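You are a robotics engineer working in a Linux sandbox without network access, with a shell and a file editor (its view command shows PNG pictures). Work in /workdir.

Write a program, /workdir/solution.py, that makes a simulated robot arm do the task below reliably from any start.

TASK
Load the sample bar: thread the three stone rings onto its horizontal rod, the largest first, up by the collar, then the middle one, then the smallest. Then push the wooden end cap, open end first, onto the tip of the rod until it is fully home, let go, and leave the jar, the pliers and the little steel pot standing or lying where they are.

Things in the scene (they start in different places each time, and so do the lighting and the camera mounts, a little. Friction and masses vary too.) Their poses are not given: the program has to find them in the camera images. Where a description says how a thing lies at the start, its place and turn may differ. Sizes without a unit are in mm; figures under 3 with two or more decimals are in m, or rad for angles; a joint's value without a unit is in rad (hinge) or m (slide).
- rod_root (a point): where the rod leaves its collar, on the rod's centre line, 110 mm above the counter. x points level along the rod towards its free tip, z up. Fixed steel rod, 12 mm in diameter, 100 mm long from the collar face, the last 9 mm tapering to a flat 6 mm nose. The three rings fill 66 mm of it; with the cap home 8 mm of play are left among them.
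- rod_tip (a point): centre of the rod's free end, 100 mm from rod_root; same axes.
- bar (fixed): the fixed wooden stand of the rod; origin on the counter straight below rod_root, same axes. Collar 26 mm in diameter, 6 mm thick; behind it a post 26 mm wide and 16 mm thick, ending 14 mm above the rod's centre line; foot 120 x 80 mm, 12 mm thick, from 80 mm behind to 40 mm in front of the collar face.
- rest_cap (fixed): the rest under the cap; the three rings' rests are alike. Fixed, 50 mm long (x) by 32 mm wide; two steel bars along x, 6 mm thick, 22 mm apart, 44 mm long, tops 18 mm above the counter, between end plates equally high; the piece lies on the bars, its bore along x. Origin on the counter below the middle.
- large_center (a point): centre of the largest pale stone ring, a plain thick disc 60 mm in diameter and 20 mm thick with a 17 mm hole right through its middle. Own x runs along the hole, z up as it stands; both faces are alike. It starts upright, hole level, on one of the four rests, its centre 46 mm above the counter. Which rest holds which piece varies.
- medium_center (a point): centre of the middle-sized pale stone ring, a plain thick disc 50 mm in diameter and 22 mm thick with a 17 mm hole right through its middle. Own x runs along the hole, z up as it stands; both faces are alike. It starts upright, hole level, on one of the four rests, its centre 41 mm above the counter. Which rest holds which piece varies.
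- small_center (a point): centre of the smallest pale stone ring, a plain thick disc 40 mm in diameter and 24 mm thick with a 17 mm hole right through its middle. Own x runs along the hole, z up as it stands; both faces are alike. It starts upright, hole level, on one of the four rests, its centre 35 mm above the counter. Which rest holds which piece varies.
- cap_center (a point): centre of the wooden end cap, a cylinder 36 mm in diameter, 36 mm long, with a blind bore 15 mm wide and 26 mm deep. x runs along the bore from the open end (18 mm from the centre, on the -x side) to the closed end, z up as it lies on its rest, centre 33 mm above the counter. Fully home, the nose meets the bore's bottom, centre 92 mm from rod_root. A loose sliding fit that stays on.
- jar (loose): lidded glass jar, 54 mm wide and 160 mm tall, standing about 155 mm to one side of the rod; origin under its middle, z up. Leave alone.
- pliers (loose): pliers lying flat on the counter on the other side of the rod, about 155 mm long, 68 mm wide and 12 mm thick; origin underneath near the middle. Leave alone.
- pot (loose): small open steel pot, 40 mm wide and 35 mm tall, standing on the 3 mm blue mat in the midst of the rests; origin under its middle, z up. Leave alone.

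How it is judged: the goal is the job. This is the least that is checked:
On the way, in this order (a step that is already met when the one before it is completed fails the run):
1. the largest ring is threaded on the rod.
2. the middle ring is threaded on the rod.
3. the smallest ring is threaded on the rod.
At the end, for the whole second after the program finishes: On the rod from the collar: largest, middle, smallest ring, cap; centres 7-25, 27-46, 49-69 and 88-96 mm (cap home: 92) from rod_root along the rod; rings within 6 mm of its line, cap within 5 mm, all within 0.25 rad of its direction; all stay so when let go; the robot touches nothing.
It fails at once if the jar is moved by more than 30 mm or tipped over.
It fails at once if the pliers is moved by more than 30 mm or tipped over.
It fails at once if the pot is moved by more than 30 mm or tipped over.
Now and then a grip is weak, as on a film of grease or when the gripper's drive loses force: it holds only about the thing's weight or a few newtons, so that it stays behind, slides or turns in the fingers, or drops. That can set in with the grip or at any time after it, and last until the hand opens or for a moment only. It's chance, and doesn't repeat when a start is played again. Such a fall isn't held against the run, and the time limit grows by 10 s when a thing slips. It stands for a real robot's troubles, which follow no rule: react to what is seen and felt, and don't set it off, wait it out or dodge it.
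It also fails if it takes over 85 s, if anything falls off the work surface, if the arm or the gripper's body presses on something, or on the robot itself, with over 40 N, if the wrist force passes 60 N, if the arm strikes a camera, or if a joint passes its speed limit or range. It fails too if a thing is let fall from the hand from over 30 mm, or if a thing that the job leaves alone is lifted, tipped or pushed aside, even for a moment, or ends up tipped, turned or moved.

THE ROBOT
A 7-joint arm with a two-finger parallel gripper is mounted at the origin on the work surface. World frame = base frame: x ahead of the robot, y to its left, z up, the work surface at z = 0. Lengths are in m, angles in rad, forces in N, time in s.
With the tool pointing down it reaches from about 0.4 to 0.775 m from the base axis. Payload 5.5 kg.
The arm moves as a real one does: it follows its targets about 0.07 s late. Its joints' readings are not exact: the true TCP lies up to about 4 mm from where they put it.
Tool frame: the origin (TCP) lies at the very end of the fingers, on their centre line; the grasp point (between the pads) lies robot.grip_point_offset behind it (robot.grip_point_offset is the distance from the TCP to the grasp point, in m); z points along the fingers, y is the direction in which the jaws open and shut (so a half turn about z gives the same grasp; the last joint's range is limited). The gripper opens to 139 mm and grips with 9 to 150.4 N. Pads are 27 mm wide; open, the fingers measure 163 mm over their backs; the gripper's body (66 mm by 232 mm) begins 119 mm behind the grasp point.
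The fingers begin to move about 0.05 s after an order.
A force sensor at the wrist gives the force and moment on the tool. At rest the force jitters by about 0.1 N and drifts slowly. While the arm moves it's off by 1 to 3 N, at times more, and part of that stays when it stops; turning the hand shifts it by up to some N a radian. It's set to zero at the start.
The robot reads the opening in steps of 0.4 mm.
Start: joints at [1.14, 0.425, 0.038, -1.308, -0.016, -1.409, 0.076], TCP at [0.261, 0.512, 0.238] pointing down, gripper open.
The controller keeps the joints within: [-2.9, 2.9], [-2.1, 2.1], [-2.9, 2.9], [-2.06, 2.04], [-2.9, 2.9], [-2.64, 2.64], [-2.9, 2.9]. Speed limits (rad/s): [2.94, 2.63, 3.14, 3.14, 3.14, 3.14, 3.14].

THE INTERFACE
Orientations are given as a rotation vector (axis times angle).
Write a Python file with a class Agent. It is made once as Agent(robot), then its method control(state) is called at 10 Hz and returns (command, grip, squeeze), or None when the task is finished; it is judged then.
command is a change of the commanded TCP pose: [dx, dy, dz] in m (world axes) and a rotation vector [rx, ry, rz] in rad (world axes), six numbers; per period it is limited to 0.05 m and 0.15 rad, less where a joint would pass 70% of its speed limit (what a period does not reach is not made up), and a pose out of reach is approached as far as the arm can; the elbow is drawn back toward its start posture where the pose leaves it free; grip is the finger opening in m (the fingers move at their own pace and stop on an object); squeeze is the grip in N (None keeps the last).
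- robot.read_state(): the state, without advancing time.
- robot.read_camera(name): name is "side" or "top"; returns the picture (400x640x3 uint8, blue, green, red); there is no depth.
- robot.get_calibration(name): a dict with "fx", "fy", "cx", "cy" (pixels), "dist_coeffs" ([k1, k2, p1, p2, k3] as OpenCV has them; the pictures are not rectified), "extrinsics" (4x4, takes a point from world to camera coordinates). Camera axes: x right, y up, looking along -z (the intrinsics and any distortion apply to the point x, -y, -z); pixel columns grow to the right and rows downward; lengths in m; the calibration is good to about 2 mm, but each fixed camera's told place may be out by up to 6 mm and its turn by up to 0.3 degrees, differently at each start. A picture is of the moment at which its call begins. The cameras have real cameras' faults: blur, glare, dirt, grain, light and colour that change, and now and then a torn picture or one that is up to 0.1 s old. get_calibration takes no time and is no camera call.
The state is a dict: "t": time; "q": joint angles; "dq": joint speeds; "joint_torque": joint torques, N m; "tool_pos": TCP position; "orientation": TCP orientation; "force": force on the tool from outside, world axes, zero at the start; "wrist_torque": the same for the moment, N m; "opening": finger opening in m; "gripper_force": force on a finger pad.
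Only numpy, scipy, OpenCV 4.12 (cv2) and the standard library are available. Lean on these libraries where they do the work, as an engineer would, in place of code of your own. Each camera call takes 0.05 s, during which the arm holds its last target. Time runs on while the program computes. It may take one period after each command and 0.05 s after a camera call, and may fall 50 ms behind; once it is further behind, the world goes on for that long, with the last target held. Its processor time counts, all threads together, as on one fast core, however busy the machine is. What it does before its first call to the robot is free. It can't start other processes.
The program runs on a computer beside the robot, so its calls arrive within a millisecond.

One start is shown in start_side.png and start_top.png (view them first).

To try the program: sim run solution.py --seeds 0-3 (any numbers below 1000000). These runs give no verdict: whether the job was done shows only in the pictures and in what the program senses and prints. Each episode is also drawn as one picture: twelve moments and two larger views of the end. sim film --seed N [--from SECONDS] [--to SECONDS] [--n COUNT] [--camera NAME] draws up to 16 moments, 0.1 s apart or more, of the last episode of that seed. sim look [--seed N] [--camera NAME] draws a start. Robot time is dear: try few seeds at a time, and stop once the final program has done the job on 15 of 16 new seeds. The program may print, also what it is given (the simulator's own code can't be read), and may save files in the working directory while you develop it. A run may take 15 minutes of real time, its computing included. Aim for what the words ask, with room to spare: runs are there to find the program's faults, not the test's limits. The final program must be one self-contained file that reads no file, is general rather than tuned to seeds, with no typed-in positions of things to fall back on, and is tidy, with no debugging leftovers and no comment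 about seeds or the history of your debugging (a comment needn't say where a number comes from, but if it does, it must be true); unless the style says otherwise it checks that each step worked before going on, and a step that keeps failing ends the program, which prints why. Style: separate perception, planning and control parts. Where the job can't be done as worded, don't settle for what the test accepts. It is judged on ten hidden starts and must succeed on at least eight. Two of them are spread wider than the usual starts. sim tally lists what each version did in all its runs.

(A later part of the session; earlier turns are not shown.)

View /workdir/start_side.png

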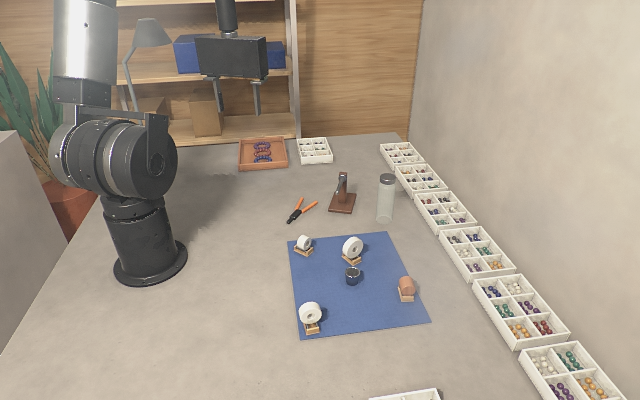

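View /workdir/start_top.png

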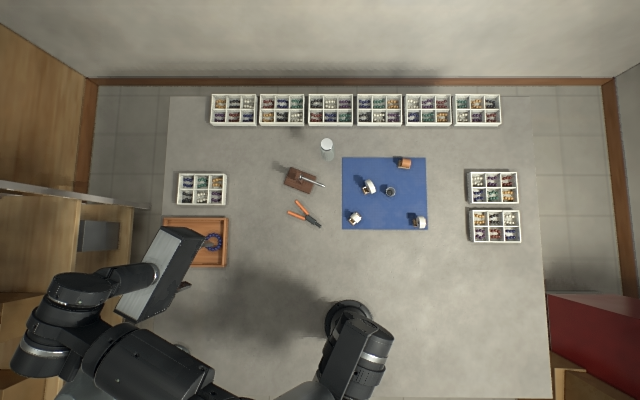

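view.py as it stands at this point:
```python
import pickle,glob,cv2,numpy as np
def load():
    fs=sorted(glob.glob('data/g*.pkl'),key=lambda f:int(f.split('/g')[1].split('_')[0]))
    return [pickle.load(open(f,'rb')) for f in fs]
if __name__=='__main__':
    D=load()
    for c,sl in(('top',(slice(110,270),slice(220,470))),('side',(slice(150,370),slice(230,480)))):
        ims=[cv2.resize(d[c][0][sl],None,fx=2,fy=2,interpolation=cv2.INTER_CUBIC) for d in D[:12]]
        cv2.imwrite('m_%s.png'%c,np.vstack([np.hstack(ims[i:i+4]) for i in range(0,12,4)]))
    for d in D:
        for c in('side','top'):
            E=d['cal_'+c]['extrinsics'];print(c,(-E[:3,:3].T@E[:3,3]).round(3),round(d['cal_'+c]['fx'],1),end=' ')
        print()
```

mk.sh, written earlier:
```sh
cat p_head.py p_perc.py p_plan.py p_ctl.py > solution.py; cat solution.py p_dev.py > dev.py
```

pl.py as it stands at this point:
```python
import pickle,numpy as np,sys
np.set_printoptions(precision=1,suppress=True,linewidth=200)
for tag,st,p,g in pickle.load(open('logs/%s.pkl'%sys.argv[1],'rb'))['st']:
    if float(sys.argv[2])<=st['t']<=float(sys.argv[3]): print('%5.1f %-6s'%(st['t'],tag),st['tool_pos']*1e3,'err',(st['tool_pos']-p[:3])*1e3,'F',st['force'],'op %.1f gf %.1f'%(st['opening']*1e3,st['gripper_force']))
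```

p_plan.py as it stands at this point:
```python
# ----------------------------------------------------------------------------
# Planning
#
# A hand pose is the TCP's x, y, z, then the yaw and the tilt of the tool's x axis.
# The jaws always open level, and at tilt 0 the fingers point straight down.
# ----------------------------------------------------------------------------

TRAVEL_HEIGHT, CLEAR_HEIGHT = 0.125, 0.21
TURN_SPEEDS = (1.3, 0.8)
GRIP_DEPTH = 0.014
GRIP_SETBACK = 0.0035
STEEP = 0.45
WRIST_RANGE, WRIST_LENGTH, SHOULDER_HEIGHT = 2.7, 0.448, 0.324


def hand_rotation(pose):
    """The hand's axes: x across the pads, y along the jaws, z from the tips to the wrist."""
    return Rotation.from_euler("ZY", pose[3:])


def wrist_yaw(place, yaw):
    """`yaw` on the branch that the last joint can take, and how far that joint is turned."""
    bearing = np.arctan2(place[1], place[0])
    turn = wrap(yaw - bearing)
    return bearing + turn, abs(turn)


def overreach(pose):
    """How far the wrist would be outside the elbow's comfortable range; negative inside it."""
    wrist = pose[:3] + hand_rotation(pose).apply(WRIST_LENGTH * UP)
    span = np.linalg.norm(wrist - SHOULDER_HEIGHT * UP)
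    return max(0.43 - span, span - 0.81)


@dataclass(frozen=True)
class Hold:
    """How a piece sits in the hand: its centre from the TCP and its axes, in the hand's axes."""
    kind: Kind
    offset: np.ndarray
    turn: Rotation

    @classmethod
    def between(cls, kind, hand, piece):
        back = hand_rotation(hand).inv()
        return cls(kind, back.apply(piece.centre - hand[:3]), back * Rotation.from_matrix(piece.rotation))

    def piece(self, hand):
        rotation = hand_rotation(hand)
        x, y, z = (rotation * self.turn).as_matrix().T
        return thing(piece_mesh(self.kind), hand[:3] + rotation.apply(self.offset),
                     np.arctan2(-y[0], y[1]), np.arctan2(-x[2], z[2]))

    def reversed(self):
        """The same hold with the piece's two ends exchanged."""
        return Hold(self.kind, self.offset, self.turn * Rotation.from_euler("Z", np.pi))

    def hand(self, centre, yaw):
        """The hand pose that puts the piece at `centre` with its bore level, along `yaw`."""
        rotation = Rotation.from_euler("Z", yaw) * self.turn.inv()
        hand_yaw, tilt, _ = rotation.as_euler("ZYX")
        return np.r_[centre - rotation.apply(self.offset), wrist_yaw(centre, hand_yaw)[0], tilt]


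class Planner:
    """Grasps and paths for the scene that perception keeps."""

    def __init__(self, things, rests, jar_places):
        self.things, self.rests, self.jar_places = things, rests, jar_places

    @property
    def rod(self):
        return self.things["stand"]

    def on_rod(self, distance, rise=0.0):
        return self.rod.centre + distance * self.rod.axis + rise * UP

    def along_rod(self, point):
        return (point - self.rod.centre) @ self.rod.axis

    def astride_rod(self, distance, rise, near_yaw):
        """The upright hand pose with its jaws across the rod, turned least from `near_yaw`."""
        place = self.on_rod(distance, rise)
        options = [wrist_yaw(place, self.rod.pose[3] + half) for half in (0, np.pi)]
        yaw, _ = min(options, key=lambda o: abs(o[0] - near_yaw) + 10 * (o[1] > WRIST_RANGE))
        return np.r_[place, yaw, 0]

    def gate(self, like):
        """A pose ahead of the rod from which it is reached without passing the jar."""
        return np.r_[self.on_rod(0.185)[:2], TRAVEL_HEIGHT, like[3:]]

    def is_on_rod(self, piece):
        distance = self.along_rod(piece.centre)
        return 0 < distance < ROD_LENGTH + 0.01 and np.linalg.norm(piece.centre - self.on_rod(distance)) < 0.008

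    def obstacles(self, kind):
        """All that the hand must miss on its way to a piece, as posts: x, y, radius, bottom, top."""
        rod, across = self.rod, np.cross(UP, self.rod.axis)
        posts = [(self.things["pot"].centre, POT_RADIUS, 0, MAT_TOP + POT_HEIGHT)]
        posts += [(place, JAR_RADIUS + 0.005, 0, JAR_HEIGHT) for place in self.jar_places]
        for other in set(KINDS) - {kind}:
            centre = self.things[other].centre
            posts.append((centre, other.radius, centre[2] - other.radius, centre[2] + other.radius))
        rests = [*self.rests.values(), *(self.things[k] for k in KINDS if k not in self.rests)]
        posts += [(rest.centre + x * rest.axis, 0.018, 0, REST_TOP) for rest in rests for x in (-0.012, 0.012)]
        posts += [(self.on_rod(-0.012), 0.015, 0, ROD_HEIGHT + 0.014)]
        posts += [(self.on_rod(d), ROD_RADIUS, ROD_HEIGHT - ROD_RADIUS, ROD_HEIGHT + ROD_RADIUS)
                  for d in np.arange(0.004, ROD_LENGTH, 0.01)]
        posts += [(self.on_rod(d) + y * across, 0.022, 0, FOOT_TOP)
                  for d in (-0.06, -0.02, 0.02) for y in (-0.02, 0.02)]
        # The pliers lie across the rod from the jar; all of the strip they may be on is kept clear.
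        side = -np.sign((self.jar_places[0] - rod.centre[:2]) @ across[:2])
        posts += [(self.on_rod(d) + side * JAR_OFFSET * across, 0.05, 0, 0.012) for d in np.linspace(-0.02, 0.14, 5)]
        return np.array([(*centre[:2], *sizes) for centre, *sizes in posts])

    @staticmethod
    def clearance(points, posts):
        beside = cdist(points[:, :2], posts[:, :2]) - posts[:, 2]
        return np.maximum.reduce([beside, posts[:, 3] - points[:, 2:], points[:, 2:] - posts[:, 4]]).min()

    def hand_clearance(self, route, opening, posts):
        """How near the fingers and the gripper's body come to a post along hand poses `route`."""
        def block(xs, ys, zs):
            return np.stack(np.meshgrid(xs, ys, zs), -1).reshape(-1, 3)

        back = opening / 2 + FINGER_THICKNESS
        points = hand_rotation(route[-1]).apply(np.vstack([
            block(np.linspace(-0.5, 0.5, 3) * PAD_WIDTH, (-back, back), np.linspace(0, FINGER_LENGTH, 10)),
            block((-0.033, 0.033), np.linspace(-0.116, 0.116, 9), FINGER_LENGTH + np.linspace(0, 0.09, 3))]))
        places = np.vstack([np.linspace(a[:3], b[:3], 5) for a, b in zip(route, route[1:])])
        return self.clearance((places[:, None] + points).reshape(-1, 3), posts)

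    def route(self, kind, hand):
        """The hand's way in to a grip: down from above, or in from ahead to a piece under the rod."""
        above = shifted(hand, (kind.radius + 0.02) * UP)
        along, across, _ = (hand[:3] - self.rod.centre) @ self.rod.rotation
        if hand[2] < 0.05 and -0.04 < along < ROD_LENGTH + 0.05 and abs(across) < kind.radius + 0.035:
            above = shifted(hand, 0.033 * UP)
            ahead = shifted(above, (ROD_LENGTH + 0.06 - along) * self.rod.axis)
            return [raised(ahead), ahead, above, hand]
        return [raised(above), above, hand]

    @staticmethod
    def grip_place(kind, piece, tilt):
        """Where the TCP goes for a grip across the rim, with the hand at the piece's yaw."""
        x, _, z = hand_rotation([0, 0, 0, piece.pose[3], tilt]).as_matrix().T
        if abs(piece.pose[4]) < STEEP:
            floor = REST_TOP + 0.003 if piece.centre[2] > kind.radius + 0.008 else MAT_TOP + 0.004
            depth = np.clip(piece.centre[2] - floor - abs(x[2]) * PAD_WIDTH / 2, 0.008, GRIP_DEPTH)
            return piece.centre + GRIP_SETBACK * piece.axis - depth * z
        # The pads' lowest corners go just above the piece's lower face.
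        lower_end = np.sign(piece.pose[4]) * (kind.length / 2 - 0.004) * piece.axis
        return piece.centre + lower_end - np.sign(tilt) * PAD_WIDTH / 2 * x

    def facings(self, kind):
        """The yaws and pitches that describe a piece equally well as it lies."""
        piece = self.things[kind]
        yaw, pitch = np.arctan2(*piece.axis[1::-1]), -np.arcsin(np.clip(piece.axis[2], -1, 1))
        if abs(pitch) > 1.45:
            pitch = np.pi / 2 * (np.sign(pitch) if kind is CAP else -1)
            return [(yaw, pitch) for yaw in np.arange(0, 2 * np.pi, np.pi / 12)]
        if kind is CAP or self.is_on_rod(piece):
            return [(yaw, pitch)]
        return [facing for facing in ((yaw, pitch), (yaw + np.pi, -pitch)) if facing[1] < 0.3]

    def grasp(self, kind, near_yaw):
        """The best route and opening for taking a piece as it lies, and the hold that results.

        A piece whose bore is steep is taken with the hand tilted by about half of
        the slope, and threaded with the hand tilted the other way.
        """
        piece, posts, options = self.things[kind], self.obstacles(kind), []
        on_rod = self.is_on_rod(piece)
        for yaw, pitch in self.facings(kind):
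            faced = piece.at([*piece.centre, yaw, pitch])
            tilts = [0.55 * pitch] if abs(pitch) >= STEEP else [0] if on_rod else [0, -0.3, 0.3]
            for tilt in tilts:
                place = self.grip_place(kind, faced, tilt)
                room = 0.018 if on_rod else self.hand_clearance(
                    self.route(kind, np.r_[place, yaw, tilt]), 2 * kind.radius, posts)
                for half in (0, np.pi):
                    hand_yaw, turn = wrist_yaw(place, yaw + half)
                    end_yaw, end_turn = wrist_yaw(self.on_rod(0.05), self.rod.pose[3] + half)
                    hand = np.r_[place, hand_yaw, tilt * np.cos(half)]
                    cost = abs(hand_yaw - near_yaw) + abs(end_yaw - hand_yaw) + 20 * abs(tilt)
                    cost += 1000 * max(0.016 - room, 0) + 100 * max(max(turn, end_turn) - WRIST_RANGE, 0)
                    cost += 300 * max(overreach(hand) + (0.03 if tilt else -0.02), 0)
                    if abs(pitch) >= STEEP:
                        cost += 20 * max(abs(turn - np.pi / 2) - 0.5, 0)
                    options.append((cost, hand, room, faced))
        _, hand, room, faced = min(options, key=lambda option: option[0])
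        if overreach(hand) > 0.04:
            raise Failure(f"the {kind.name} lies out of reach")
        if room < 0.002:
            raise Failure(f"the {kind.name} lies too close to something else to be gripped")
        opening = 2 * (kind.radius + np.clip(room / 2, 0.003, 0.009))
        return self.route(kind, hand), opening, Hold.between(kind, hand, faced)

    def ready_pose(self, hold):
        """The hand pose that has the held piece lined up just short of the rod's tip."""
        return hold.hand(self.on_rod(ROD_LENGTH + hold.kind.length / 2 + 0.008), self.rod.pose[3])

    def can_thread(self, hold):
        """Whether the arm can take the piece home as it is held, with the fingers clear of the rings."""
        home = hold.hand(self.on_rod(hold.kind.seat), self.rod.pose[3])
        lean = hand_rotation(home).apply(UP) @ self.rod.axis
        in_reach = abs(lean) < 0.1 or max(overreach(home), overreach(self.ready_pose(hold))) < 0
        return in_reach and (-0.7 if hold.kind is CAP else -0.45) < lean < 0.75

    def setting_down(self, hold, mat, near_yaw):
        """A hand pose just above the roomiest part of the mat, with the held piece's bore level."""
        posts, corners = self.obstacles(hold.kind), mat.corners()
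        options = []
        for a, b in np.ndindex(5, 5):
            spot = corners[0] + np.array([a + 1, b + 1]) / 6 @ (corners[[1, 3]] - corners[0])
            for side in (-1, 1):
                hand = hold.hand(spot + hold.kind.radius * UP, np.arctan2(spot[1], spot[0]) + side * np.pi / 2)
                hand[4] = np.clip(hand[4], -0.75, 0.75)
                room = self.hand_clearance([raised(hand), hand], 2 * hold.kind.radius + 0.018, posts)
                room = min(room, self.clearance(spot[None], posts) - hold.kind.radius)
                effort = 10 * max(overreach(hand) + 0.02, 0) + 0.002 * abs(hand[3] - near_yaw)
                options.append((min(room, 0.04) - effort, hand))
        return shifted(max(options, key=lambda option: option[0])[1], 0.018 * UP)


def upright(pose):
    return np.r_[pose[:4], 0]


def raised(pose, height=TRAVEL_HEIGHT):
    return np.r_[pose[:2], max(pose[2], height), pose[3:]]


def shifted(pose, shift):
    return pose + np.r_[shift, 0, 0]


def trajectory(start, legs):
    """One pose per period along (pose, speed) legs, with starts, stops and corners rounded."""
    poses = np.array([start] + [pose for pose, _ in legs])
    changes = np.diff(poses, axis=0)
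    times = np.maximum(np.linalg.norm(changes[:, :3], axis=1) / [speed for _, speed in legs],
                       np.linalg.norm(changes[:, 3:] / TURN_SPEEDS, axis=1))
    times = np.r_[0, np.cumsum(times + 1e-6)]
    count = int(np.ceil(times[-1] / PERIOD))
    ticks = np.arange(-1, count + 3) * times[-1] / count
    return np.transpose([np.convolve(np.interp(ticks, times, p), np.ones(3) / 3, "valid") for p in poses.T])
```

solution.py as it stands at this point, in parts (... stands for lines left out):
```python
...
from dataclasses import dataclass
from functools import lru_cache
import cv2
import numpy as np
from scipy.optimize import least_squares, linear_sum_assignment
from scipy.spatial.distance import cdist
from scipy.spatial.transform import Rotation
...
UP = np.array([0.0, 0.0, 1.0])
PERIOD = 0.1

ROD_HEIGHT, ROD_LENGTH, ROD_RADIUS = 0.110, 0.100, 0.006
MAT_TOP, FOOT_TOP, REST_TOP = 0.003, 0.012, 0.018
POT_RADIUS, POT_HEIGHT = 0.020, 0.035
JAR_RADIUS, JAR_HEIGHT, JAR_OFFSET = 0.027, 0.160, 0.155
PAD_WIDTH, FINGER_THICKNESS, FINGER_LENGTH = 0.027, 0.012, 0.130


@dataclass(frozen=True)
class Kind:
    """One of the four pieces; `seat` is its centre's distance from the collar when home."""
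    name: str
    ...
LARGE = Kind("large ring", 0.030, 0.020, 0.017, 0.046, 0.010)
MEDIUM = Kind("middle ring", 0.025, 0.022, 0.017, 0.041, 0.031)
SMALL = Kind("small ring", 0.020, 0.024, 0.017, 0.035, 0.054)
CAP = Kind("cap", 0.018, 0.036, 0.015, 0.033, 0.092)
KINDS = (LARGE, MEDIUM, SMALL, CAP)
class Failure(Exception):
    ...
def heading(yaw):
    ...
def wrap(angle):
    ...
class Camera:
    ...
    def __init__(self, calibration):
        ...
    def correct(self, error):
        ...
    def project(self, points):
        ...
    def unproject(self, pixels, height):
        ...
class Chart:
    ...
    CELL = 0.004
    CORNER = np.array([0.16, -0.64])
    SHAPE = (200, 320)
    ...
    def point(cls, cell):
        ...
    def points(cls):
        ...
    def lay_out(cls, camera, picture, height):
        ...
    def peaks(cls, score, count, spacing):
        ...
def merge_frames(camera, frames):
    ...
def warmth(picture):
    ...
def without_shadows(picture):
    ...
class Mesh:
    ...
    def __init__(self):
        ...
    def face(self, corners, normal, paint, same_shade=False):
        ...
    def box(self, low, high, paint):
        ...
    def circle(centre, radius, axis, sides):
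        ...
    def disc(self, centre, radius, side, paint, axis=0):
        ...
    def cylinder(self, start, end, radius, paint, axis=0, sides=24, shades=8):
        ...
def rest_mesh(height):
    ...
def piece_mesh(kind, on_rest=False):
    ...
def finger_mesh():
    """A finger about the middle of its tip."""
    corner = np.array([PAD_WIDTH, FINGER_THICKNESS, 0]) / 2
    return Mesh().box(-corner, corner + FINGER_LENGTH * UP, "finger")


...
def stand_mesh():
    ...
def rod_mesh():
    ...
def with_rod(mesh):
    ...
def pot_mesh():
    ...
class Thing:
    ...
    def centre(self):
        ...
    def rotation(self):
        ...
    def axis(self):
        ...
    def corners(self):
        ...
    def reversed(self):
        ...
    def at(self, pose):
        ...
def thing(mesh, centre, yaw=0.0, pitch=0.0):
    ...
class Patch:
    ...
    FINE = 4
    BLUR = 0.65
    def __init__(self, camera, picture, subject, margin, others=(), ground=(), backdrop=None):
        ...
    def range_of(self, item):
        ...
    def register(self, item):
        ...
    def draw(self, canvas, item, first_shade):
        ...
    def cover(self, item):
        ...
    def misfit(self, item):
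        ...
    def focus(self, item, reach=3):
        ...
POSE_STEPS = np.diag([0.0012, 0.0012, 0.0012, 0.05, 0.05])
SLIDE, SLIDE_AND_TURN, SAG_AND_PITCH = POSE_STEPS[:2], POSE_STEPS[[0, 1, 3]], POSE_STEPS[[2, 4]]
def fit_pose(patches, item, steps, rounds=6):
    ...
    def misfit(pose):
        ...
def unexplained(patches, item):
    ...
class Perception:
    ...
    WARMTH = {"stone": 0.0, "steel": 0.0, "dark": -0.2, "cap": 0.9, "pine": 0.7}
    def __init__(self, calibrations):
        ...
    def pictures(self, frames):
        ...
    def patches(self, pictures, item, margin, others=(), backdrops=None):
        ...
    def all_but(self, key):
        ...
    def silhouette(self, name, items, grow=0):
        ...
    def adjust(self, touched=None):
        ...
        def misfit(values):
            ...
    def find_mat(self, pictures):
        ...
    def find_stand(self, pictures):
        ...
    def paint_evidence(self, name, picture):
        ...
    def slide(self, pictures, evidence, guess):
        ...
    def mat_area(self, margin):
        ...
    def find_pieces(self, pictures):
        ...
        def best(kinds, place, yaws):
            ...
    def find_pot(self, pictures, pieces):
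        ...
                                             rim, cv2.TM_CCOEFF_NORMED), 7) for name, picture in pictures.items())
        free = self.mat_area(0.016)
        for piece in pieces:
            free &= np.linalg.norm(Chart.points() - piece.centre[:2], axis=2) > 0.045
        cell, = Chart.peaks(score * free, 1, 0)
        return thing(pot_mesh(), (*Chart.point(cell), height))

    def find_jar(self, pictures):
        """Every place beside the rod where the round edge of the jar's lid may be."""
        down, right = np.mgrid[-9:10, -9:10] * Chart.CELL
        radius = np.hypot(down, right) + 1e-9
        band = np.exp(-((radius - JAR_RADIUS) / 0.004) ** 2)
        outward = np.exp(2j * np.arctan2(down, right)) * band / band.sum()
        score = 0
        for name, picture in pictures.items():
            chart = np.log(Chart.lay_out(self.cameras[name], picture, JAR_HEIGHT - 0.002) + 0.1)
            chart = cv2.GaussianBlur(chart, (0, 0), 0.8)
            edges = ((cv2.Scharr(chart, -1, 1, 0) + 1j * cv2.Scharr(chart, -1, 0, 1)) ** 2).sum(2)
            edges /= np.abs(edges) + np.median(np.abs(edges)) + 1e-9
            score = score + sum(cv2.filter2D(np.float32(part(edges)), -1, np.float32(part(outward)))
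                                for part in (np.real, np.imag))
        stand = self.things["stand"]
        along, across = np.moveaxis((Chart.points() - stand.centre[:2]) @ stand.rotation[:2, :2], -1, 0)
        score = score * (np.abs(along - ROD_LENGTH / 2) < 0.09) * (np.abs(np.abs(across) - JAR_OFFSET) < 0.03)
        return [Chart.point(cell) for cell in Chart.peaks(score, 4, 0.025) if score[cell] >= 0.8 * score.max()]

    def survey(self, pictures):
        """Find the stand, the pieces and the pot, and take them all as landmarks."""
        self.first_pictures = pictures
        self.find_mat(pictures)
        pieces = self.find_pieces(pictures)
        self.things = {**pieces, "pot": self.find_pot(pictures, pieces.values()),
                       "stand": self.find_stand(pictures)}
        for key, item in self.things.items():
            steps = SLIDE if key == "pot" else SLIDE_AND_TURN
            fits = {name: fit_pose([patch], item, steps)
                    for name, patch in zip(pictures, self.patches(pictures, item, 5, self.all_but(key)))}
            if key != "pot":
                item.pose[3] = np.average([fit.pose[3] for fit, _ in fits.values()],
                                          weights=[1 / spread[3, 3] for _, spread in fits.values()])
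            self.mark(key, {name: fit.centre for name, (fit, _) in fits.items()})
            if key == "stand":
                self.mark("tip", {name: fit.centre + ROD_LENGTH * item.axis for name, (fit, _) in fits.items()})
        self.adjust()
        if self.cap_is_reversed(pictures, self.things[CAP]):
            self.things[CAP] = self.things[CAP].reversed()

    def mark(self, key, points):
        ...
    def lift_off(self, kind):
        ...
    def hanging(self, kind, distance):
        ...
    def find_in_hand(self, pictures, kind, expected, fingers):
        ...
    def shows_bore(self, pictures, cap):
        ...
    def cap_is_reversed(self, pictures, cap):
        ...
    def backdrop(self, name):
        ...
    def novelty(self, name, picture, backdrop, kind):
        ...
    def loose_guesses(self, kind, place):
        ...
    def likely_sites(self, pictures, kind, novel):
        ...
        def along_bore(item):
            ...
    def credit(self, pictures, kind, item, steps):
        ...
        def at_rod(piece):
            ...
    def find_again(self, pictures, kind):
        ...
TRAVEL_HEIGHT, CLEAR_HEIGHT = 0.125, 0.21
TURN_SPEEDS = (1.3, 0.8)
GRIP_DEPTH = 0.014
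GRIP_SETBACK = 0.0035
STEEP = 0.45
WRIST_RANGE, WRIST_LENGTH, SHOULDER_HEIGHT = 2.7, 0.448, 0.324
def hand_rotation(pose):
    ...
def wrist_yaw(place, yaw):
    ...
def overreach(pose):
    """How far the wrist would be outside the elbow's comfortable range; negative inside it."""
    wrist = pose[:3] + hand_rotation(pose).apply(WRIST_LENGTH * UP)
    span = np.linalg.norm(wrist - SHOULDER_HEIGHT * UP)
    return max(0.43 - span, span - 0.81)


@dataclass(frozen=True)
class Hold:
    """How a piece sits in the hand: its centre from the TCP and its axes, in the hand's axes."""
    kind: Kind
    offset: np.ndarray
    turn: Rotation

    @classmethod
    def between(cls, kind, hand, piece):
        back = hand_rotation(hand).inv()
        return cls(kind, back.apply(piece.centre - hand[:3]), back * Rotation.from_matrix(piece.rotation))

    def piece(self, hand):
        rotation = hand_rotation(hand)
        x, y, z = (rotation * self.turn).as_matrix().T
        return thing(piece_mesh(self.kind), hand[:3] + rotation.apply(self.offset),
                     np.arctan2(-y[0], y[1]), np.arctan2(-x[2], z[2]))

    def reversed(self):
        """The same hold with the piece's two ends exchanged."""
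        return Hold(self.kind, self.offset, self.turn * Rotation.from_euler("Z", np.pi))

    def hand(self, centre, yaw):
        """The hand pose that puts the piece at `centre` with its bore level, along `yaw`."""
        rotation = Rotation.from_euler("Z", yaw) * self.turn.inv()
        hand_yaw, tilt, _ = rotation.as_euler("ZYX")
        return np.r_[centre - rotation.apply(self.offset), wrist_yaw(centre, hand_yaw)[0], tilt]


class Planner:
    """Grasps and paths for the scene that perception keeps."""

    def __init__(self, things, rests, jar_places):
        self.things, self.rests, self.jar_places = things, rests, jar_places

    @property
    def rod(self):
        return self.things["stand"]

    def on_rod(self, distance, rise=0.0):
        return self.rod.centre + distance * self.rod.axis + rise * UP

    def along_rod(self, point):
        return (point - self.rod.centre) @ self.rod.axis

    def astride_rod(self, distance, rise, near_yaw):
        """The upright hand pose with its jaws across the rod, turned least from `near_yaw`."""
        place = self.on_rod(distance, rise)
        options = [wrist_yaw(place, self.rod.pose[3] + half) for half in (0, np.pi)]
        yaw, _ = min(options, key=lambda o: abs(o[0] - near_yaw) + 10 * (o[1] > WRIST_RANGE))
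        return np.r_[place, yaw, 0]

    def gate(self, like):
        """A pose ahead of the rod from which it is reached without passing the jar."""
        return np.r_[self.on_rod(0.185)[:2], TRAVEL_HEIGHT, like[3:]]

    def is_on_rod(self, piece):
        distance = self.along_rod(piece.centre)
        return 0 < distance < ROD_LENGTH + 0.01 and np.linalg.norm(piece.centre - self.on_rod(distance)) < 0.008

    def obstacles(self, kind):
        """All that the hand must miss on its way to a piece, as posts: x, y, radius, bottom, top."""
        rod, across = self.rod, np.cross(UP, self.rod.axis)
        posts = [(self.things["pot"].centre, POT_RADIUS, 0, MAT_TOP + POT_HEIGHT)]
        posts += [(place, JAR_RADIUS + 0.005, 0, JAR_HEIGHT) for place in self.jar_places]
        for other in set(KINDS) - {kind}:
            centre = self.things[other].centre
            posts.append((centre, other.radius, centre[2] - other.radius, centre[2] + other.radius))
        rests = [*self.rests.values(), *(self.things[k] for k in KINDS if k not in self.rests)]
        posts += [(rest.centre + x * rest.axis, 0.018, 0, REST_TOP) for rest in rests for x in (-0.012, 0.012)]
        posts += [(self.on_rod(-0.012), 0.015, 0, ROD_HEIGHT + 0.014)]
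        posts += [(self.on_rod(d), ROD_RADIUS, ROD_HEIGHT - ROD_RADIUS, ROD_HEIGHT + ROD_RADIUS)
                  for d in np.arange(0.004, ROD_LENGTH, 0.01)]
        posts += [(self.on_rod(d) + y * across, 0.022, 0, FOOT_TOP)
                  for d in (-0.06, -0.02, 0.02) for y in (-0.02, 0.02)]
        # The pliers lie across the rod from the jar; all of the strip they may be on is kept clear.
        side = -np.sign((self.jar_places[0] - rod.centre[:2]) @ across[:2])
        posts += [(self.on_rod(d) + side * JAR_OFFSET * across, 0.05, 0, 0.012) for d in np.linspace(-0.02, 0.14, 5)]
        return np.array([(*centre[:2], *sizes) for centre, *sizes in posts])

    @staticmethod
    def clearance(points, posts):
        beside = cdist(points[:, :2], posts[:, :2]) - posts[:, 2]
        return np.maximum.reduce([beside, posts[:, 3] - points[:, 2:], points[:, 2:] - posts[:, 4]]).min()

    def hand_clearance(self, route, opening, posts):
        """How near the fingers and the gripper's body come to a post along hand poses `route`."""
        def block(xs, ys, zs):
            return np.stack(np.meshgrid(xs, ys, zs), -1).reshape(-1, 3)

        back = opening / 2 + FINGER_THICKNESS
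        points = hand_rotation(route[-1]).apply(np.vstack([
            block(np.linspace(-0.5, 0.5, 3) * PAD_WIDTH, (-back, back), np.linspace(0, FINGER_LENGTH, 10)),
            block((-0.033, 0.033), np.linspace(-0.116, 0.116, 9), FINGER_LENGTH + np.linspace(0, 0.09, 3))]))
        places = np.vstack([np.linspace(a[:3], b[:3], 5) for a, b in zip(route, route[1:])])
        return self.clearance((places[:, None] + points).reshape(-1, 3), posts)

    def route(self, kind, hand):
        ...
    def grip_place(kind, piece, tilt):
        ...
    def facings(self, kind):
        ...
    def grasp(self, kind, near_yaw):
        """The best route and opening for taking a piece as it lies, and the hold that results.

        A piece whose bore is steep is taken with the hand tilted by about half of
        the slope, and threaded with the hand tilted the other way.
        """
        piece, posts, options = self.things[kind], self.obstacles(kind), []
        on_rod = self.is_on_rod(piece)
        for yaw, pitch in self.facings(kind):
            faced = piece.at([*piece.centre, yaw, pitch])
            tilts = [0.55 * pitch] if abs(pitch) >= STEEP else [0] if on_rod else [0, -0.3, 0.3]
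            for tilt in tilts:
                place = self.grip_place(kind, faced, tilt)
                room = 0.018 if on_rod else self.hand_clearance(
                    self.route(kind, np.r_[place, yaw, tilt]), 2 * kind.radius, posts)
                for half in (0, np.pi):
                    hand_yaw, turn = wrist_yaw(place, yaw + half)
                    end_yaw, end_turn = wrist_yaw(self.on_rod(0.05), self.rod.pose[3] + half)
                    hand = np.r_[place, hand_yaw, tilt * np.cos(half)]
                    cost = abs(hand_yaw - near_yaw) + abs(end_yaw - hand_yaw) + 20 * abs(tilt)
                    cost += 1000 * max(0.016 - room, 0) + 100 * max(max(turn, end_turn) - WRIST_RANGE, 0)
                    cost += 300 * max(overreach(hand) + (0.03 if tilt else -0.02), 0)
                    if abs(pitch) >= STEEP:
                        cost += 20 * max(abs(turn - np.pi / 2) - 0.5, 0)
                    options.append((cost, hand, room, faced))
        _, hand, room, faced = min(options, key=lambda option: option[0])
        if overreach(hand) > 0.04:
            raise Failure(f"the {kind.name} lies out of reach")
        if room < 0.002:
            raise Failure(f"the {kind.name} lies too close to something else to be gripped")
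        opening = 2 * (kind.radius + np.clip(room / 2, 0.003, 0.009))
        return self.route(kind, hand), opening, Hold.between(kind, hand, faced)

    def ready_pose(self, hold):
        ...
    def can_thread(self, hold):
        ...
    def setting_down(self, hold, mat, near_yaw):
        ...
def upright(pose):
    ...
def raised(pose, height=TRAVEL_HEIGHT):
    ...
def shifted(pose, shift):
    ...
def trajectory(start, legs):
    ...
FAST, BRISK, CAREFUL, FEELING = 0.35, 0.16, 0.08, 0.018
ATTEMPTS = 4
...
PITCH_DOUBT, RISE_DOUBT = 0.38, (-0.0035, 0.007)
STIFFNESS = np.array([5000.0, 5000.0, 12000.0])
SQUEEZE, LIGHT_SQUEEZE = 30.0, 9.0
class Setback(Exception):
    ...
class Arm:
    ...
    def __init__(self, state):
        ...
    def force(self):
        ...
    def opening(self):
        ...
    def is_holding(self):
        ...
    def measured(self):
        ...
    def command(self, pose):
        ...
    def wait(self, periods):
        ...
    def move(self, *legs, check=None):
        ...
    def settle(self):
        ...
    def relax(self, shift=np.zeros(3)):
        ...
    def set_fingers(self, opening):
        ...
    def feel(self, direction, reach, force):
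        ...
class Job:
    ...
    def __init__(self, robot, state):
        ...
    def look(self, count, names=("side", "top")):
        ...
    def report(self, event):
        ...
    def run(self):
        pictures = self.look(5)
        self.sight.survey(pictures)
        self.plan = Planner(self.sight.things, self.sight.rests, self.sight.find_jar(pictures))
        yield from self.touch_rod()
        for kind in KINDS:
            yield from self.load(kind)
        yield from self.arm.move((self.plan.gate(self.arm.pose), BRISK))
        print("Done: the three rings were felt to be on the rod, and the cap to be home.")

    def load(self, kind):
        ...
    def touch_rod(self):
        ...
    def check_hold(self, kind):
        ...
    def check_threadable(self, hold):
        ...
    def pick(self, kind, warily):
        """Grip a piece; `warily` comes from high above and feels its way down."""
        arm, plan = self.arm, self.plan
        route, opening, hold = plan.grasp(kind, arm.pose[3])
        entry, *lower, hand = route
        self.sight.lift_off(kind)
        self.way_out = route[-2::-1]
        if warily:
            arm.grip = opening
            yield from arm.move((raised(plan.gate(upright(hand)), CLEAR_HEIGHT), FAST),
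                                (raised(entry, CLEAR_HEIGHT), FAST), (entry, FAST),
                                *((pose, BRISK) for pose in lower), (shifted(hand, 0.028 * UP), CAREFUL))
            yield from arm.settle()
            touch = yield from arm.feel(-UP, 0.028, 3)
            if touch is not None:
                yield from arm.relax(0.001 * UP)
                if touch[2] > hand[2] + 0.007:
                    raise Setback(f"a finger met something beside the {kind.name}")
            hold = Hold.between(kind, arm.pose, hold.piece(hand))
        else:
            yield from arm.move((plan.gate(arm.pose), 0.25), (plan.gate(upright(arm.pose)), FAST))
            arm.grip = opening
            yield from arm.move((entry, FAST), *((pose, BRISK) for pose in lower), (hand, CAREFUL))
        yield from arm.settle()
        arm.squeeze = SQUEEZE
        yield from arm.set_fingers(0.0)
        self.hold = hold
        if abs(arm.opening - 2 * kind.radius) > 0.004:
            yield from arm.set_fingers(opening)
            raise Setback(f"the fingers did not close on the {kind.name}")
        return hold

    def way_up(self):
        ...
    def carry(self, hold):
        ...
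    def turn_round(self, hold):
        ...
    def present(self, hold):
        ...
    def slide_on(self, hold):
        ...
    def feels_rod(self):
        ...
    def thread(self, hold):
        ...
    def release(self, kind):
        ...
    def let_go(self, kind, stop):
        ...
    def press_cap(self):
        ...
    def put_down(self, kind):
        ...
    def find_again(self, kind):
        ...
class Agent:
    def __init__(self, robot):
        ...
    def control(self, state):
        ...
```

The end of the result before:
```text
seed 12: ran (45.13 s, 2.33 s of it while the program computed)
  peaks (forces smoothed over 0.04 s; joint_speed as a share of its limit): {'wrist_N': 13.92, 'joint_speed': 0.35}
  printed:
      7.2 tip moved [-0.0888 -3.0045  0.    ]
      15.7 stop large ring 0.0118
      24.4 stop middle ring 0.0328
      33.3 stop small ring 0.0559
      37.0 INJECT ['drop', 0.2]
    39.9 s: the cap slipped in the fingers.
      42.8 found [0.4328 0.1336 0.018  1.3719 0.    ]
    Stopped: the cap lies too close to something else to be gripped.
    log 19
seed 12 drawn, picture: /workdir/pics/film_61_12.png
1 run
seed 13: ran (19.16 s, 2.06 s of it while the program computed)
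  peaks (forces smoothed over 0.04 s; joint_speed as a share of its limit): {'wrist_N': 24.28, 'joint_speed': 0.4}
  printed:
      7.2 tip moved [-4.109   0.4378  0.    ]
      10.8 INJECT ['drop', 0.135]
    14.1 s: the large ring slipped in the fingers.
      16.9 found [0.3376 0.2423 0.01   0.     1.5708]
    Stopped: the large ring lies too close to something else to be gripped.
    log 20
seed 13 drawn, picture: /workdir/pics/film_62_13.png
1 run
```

```bash
cd /workdir; python3 - <<'E'
s=open('p_perc.py').read()
s=s.replace('''        stand = self.things["stand"]
        along, across = np.moveaxis((Chart.points() - stand.centre[:2]) @ stand.rotation[:2, :2], -1, 0)
''','''        along, across = self.from_rod(Chart.points())
''')
s=s.replace('''    def find_jar(self''','''    def from_rod(self, places):
        """How far places on the counter are from the rod's root, along the rod and across it."""
        stand = self.things["stand"]
        return np.moveaxis((places - stand.centre[:2]) @ stand.rotation[:2, :2], -1, 0)

    def find_jar(self''')
s=s.replace('''    def survey(self''','''    def find_pliers(self, pictures, jar):
        """The places, 8 mm apart, that the pliers cover: orange or dark, across the rod from the jar."""
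        chart = Chart.lay_out(self.cameras["top"], pictures["top"], 0.006)
        blue = np.uint8(np.clip(chart[..., 0] * 128, 1, 255))
        darkness = 1 - blue / cv2.medianBlur(blue, 21)
        along, across = self.from_rod(Chart.points())
        offset = -np.sign(self.from_rod(jar)[1]) * across
        zone = (np.abs(along - ROD_LENGTH / 2) < 0.16) & (np.abs(offset - JAR_OFFSET) < 0.095) & ~self.mat_area(0.004)
        covered = zone & (darkness > 0.4 * darkness[zone].max())
        return Chart.points()[::2, ::2][cv2.dilate(np.uint8(covered), np.ones((2, 2)))[1::2, 1::2] > 0]

    def survey(self''')
open('p_perc.py','w').write(s)
s=open('p_plan.py').read()
a=s.index("        # The pliers lie across");b=s.index("        return np.array([(*centre[:2], *sizes)")
s=s[:a]+s[b:]
s=s.replace('''for place in self.jar_places]
''','''for place in self.jar_places]
        posts += [(place, 0.007, 0, PLIERS_HEIGHT) for place in self.pliers_places]
''').replace('''jar_places):
        self.things, self.rests, self.jar_places = things, rests, jar_places''','''jar_places, pliers_places):
        self.things, self.rests = things, rests
        self.jar_places, self.pliers_places = jar_places, pliers_places''')
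s=s.replace("[0, -0.3, 0.3]","[0, -0.3, 0.3, -0.6, 0.6]")
s=s.replace('''                    options.append((cost, hand, room, faced))
''','''                    hold = Hold.between(kind, hand, faced)
                    options.append((cost + (0 if self.can_thread(hold) else 8), hand, room, hold))
''').replace("_, hand, room, faced = min(","_, hand, room, hold = min(").replace("opening, Hold.between(kind, hand, faced)","opening, hold")
s=s.replace('''        return self.clearance((places[:, None] + points).reshape(-1, 3), posts)''','''        return self.clearance((places[:, None] + points).reshape(-1, 3), posts)''')
s=s.replace('''    def clearance(points, posts):
''','''    def clearance(points, posts):
        """The least gap between points and posts."""
''')
open('p_plan.py','w').write(s)
s=open('p_head.py').read()
s=s.replace("PAD_WIDTH, FINGER","PLIERS_HEIGHT = 0.012\nPAD_WIDTH, FINGER",1)
open('p_head.py','w').write(s)
s=open('p_ctl.py').read()
s=s.replace('''        self.plan = Planner(self.sight.things, self.sight.rests, self.sight.find_jar(pictures))
''','''        jar_places = self.sight.find_jar(pictures)
        pliers_places = self.sight.find_pliers(pictures, jar_places[0])
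        self.plan = Planner(self.sight.things, self.sight.rests, jar_places, pliers_places)
''')
open('p_ctl.py','w').write(s)
E
sh mk.sh; cat > tq.py <<'E'
exec(open('solution.py').read())
import pickle,time
from view import load
np.set_printoptions(precision=3,suppress=True,linewidth=160)
for n,k,pose in ((19,CAP,[0.4328,0.1336,0.018,1.3719,0]),(20,LARGE,[0.3376,0.2423,0.01,0,1.5708])):
    L=pickle.load(open('logs/%s.pkl'%n,'rb'));P=Perception(L['cal']);pics=P.pictures(L['looks'][0]['fr']);P.survey(pics);P.adjust({'tip':L['tip']})
    J=P.find_jar(pics);pl=Planner(P.things,P.rests,J,P.find_pliers(pics,J[0]))
    t=time.process_time();pl.grasp(LARGE,1.5);print(time.process_time()-t,len(pl.pliers_places))
    for q in KINDS[:KINDS.index(k)+1]: P.lift_off(q);P.things[q]=P.hanging(q,q.seat)
    P.things[k]=Thing(piece_mesh(k),np.array(pose));t=time.process_time()
    try: print(pl.grasp(k,1.1)[:2],time.process_time()-t)
    except Failure as e: print(e)
ims=[]
for d in load()[:11]+[None]:
    if d: P=Perception({c:d['cal_'+c] for c in('side','top')});pics=P.pictures({c:d[c] for c in('side','top')});P.survey(pics)
    else: P=Perception(L['cal']);pics=P.pictures(L['looks'][0]['fr']);P.survey(pics)
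    J=P.find_jar(pics);X=P.find_pliers(pics,J[0])
    if not d: pics=P.pictures(L['looks'][-1]['fr'])
    im=cv2.resize(np.uint8(np.clip(pics['top'][150:270,240:360]*140,0,255)),None,fx=3,fy=3)
    for u in P.cameras['top'].project(np.c_[X,np.zeros(len(X))]): cv2.circle(im,tuple(np.int32((u-[240,150]+.5)*3)),1,(0,255,0),-1)
    ims.append(im)
cv2.imwrite('z.png',np.vstack([np.hstack(ims[:4]),np.hstack(ims[4:8]),np.hstack(ims[8:])]))
E
OMP_NUM_THREADS=1 python3 tq.py
```

View /workdir/z.png

```text
0.048611993999999825 74
the cap lies too close to something else to be gripped
0.041434675999999726 80
([array([ 0.329,  0.245,  0.125, -0.262,  0.864]), array([ 0.329,  0.245,  0.064, -0.262,  0.864]), array([ 0.329,  0.245,  0.014, -0.262,  0.864])], np.float64(0.06992023704048561)) 0.10322133400000055
```

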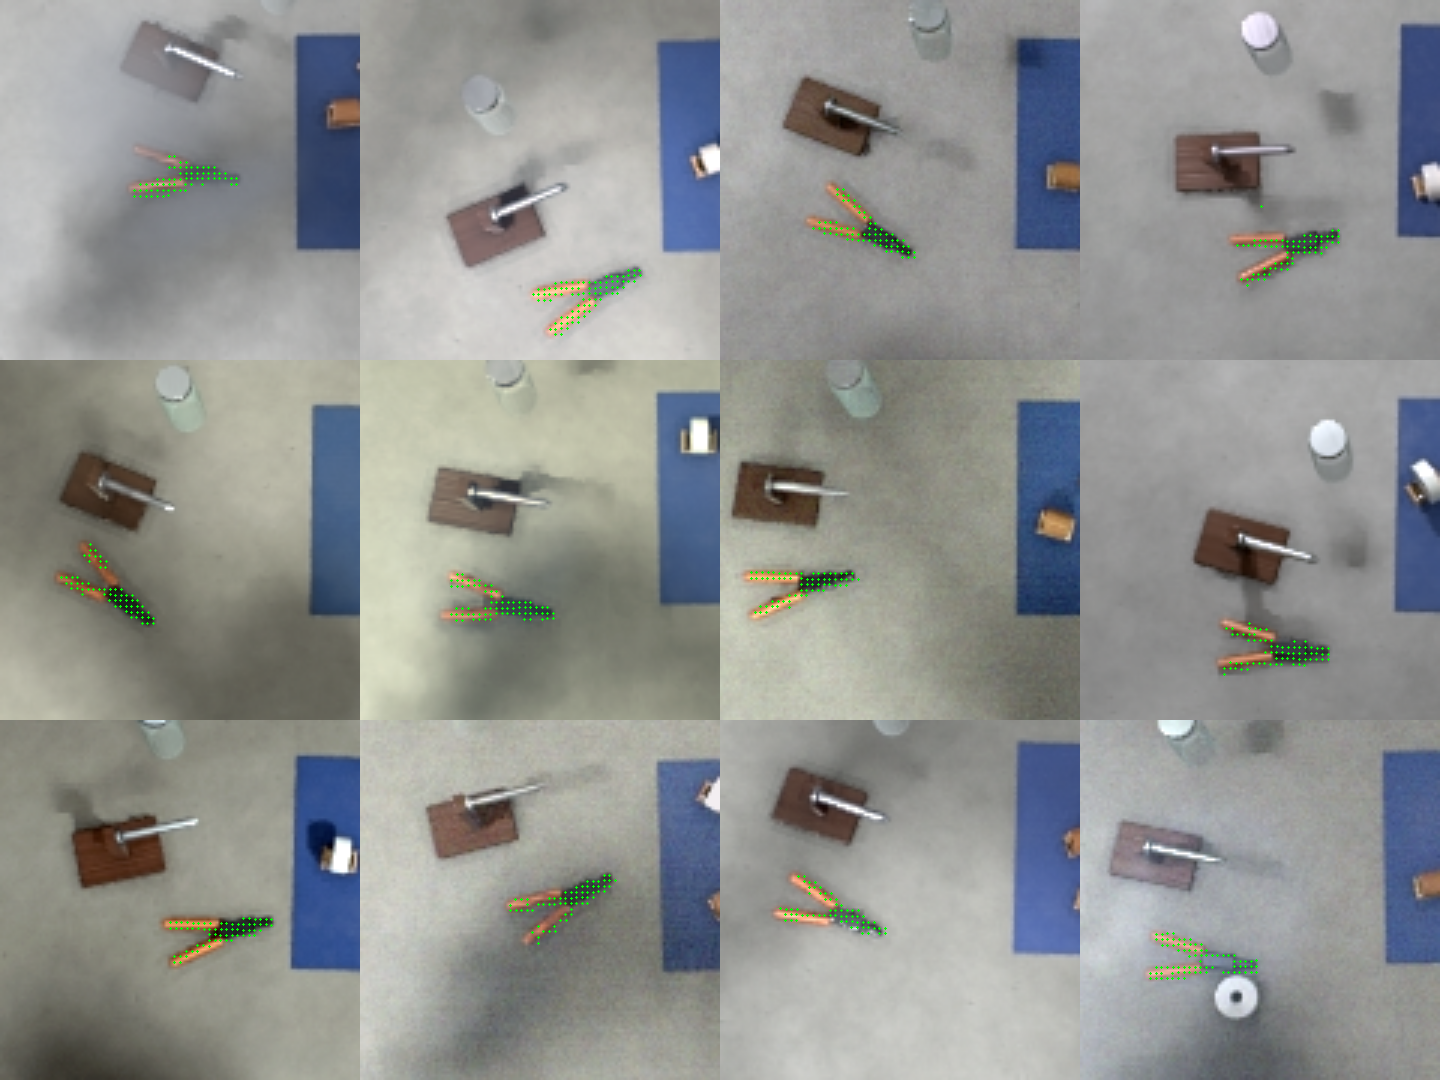

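```bash
cd /workdir; python3 - <<'E'
s=open('p_perc.py').read()
s=s.replace("covered = zone & (darkness > 0.4 * darkness[zone].max())","hue = warmth(chart) - np.median(warmth(chart)[zone])\n        covered = zone & ((darkness > 0.4 * darkness[zone].max()) | (hue > 0.4 * hue[zone].max()))")
open('p_perc.py','w').write(s)
s=open('p_plan.py').read()
a=s.index("                    hold = Hold.between(kind, hand, faced)");b=s.index("        opening = 2 * (kind.radius")
s=s[:a]+'''                    hold = Hold.between(kind, hand, faced)
                    if room > 0.002 and overreach(hand) < 0.04:
                        options.append((cost + (0 if self.can_thread(hold) else 8), hand, room, hold))
        if not options:
            raise Failure(f"the {kind.name} lies out of reach or too close to something else to be gripped")
        _, hand, room, hold = min(options, key=lambda option: option[0])
'''+s[b:]
open('p_plan.py','w').write(s)
E
sh mk.sh; OMP_NUM_THREADS=1 python3 tq.py; echo '{"0":["stay"],"3":["drop",0.22]}' > faults.json; sim run dev.py --seeds 15-15;  echo '{"1":["drop",0.2],"2":["sag",0.008]}' > faults.json; sim run dev.py --seeds 16-16; rm faults.json
```

```text
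0.04685277400000043 87
([array([ 0.416,  0.073,  0.125,  1.372, -0.6  ]), array([ 0.416,  0.073,  0.044,  1.372, -0.6  ]), array([ 0.434,  0.141,  0.044,  1.372, -0.6  ]), array([ 0.434,  0.141,  0.011,  1.372, -0.6  ])], np.float64(0.048371514506706396)) 0.03118739700000006
0.03995187199999961 82
([array([ 0.329,  0.245,  0.125, -0.262,  0.864]), array([ 0.329,  0.245,  0.064, -0.262,  0.864]), array([ 0.329,  0.245,  0.014, -0.262,  0.864])], np.float64(0.06992023704048561)) 0.08002261900000107
seed 15: ran (85.42 s, 3.42 s of it while the program computed)
  peaks (forces smoothed over 0.04 s; joint_speed as a share of its limit): {'wrist_N': 13.23, 'joint_speed': 0.54}
  printed:
      8.1 tip moved [0.0749 1.7761 0.    ]
      10.9 INJECT ['stay']
    12.7 s: the large ring slipped in the fingers.
      16.1 found [ 0.4471 -0.1238  0.046  -1.8047  0.    ]
      22.6 regrasp [ 0.4463 -0.1272  0.032   1.3368  0.    ] 0.0603 [ 0.3566 -0.1143  0.1776] [-0.0708  0.4701 -0.1688 -1.8796  0.1067 -0.801  -1.6328]
      28.5 stop large ring 0.0096
      38.3 stop middle ring 0.0307
      48.1 stop small ring 0.0531
      52.2 INJECT ['drop', 0.22]
    54.8 s: the cap slipped in the fingers.
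      57.9 found [ 0.5827  0.0493  0.018  -0.2854  0.    ]
      64.4 regrasp [ 0.5861  0.0483  0.007  -0.2854  0.    ] 0.0351 [-0.0358 -0.0259  0.0417] [ 0.189   0.6803 -0.0689 -1.5551  0.0549 -0.9083  0.387 ]
      68.6 stop cap 0.1187
      70.4 stop cap 0.1188
      71.8 stop cap 0.1186
      73.6 stop cap 0.1187
      80.3 stop cap 0.0924
    log 21
    Done: the three rings were felt to be on the rod, and the cap to be home.
    log 22
seed 15 drawn, picture: /workdir/pics/film_63_15.png
1 run
seed 16: ran (62.88 s, 3.17 s of it while the program computed)
  peaks (forces smoothed over 0.04 s; joint_speed as a share of its limit): {'wrist_N': 19.57, 'joint_speed': 0.61}
  printed:
      8.5 tip moved [-1.5609  6.5876  0.    ]
      17.3 stop large ring 0.0112
      20.8 INJECT ['drop', 0.2]
    23.5 s: the middle ring slipped in the fingers.
      26.4 found [ 0.5601  0.2442  0.025  -0.2439  0.    ]
      33.1 regrasp [ 0.5635  0.2433  0.011  -0.2439  0.    ] 0.0504 [ 0.2301  0.282  -1.217 ] [ 0.4889  0.7102 -0.0347 -1.4771  0.0277 -0.9554  0.6905]
      39.4 stop middle ring 0.031
      40.1 INJECT ['sag', 0.008]
    45.1 s: the small ring has moved in the fingers.
      48.7 stop small ring 0.0549
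      57.7 stop cap 0.0972
    Done: the three rings were felt to be on the rod, and the cap to be home.
    log 23
seed 16 drawn, picture: /workdir/pics/film_64_16.png
1 run
```

```bash
cd /workdir; python3 - <<'E'
import pickle,sys,cv2,numpy as np
ims=[]
for n in (22,23):
  L=pickle.load(open('/workdir/logs/%d.pkl'%n,'rb'));lk=L['looks'][-1];print(lk['t'])
  ims.append(cv2.resize(np.mean(lk['fr']['side'],0).astype('uint8')[130:230,300:400],None,fx=7,fy=7,interpolation=cv2.INTER_CUBIC))
cv2.imwrite('/workdir/z.png',np.hstack(ims))
E
python3 pl.py 23 56.5 60.5 | cut -c1-120
```

View /workdir/z.png

```text
67.7167
55.775
 56.6 thread [484.4 195.6  98. ] err [-0.4 -2.9 -0. ] F [-1.2 -0.  -1.1] op 35.5 gf 29.8
 56.7 thread [484.5 197.4  97.9] err [-0.5 -2.9 -0.1] F [-1.5  0.4 -1.4] op 35.5 gf 29.8
 56.8 thread [484.7 199.2  97.9] err [-0.5 -2.9 -0.1] F [-1.7  0.4 -1.9] op 35.5 gf 29.8
 56.9 thread [484.9 201.   97.9] err [-0.4 -2.9 -0. ] F [-1.8  0.7 -2.8] op 35.5 gf 29.8
 57.0 thread [485.1 202.8  97.9] err [-0.8 -6.  -0. ] F [-1.5  0.7 -2.3] op 35.5 gf 29.8
 57.1 thread [485.4 205.3  98. ] err [-0.5 -5.3  0.2] F [-3.5 -0.4 -3.3] op 35.5 gf 29.8
 57.2 thread [486.  209.6  97.8] err [-0.1 -2.8 -0. ] F [-1.4  1.8 -1.7] op 35.5 gf 29.8
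 57.3 thread [486.4 212.   97.7] err [ 0.  -2.2 -0.1] F [-1.2  0.7 -0.8] op 35.5 gf 29.8
 57.4 thread [486.3 212.7  97.8] err [-0.3 -3.3  0.1] F [-0.3 -5.5 -3.1] op 35.5 gf 29.9
 57.5 thread [486.3 212.7  97.8] err [0.1 1.  0. ] F [ -1.4 -10.8  -0.8] op 35.5 gf 29.9
 57.6 thread [486.3 212.6  97.6] err [ 0.1  0.9 -0.1] F [-0.2 -2.9  1.1] op 35.5 gf 29.9
 57.7 thread [486.2 212.2  97.4] err [-1.6  0.7 -0.4] F [-0.5  0.5 -0.6] op 35.5 gf 29.8
 57.8 thread [486.4 212.   97.5] err [-2.9  0.6 -0.2] F [-0.9  0.3 -0.9] op 35.5 gf 29.8
 57.9 thread [486.7 212.2  97.7] err [ 0.5  0.4 -0.1] F [-9.2  1.1 -4.9] op 35.5 gf 29.9
 58.0 thread [486.7 212.   97.4] err [ 0.5  0.3 -0.4] F [-3.9  2.3 -0.2] op 35.5 gf 29.9
 58.1 thread [486.5 211.7  97.5] err [ 0.3 -0.  -0.3] F [-0.7  0.6 -0.5] op 35.5 gf 29.9
 58.2 thread [486.6 211.6  97.8] err [ 0.4 -0.2 -0. ] F [-0.3  1.  -0. ] op 41.8 gf 0.0
 58.3 thread [486.6 211.3  97.8] err [ 1.   4.4 -0.1] F [-0.6  0.6 -0.1] op 52.4 gf 0.0
 58.4 thread [486.3 210.5  97.7] err [ 1.9 13.3 -0.5] F [ 0.9  1.9 -0. ] op 54.0 gf 0.0
 58.5 thread [484.8 204.5  97.3] err [ 2.1 21.9 -1.2] F [ 0.5  2.  -0.8] op 54.0 gf 0.0
 58.6 thread [483.3 192.3  97.8] err [ 1.8 19.4 -1. ] F [-0.6  2.3 -0.4] op 54.0 gf 0.0
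 58.7 thread [482.3 177.5  99.2] err [1.3 9.4 0.2] F [-0.9 -0.9 -0.6] op 54.0 gf 0.0
 58.8 thread [482.1 169.  100.2] err [1.2 0.9 1.2] F [-0.5 -0.6  0.2] op 54.0 gf 0.0
 58.9 thread [481.7 166.7 100. ] err [ 0.7 -1.4  1. ] F [-1.   0.3 -0.2] op 47.7 gf 0.0
 59.0 thread [481.4 167.4  99.8] err [ 0.4 -0.7  0.8] F [-0.4  1.  -0.2] op 22.1 gf 0.0
 59.1 thread [480.9 167.8  99.3] err [-0.  -0.3  0.3] F [-0.5  1.5  0. ] op 3.2 gf 0.0
 59.2 thread [480.6 167.9  98.9] err [-0.3 -0.2 -0.1] F [-0.2  1.1  0.1] op 0.4 gf 0.0
 59.3 thread [480.8 168.   98.9] err [-0.4 -1.9 -0.1] F [-0.3  0.9  0. ] op 0.4 gf 0.0
 59.4 thread [481.2 168.6  99. ] err [-0.1 -3.   0. ] F [-0.6  0.7  0.3] op 0.4 gf 0.0
 59.5 thread [482.  170.6  99.1] err [ 0.4 -2.8  0.1] F [-0.4  0.7  0.3] op 0.4 gf 0.0
 59.6 thread [482.1 172.4  99. ] err [ 0.3 -2.8  0. ] F [-0.6  1.   0.2] op 0.4 gf 0.0
 59.7 thread [482.1 173.9  99. ] err [ 0.1 -3.  -0. ] F [ 0.1  0.7 -0.5] op 0.4 gf 0.0
 59.8 thread [482.3 175.5  99. ] err [ 0.  -3.2  0. ] F [-0.3  0.9 -0.5] op 0.4 gf 0.0
 59.9 thread [482.4 177.4  99. ] err [-0.1 -3.1  0. ] F [0.1 0.9 0.1] op 0.4 gf 0.0
 60.0 thread [482.6 179.3  99. ] err [-0.2 -2.9  0. ] F [-0.1  0.8  0.1] op 0.4 gf 0.0
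 60.1 thread [482.7 181.2  99. ] err [-0.2 -2.8  0. ] F [-0.4  0.9  0.3] op 0.4 gf 0.0
 60.2 thread [482.9 183.   99. ] err [-0.3 -2.7 -0. ] F [-0.6  0.9 -0.1] op 0.4 gf 0.0
 60.3 thread [483.1 184.9  99. ] err [-0.3 -2.7 -0. ] F [-0.3  1.   0.1] op 0.4 gf 0.0
 60.4 thread [483.3 186.7  99. ] err [-0.3 -2.6 -0. ] F [-0.1  1.3 -0.5] op 0.4 gf 0.0
 60.5 thread [483.5 188.2  99. ] err [-0.4 -2.8  0. ] F [-0.4 -1.7  2.1] op 0.4 gf 1.5
```

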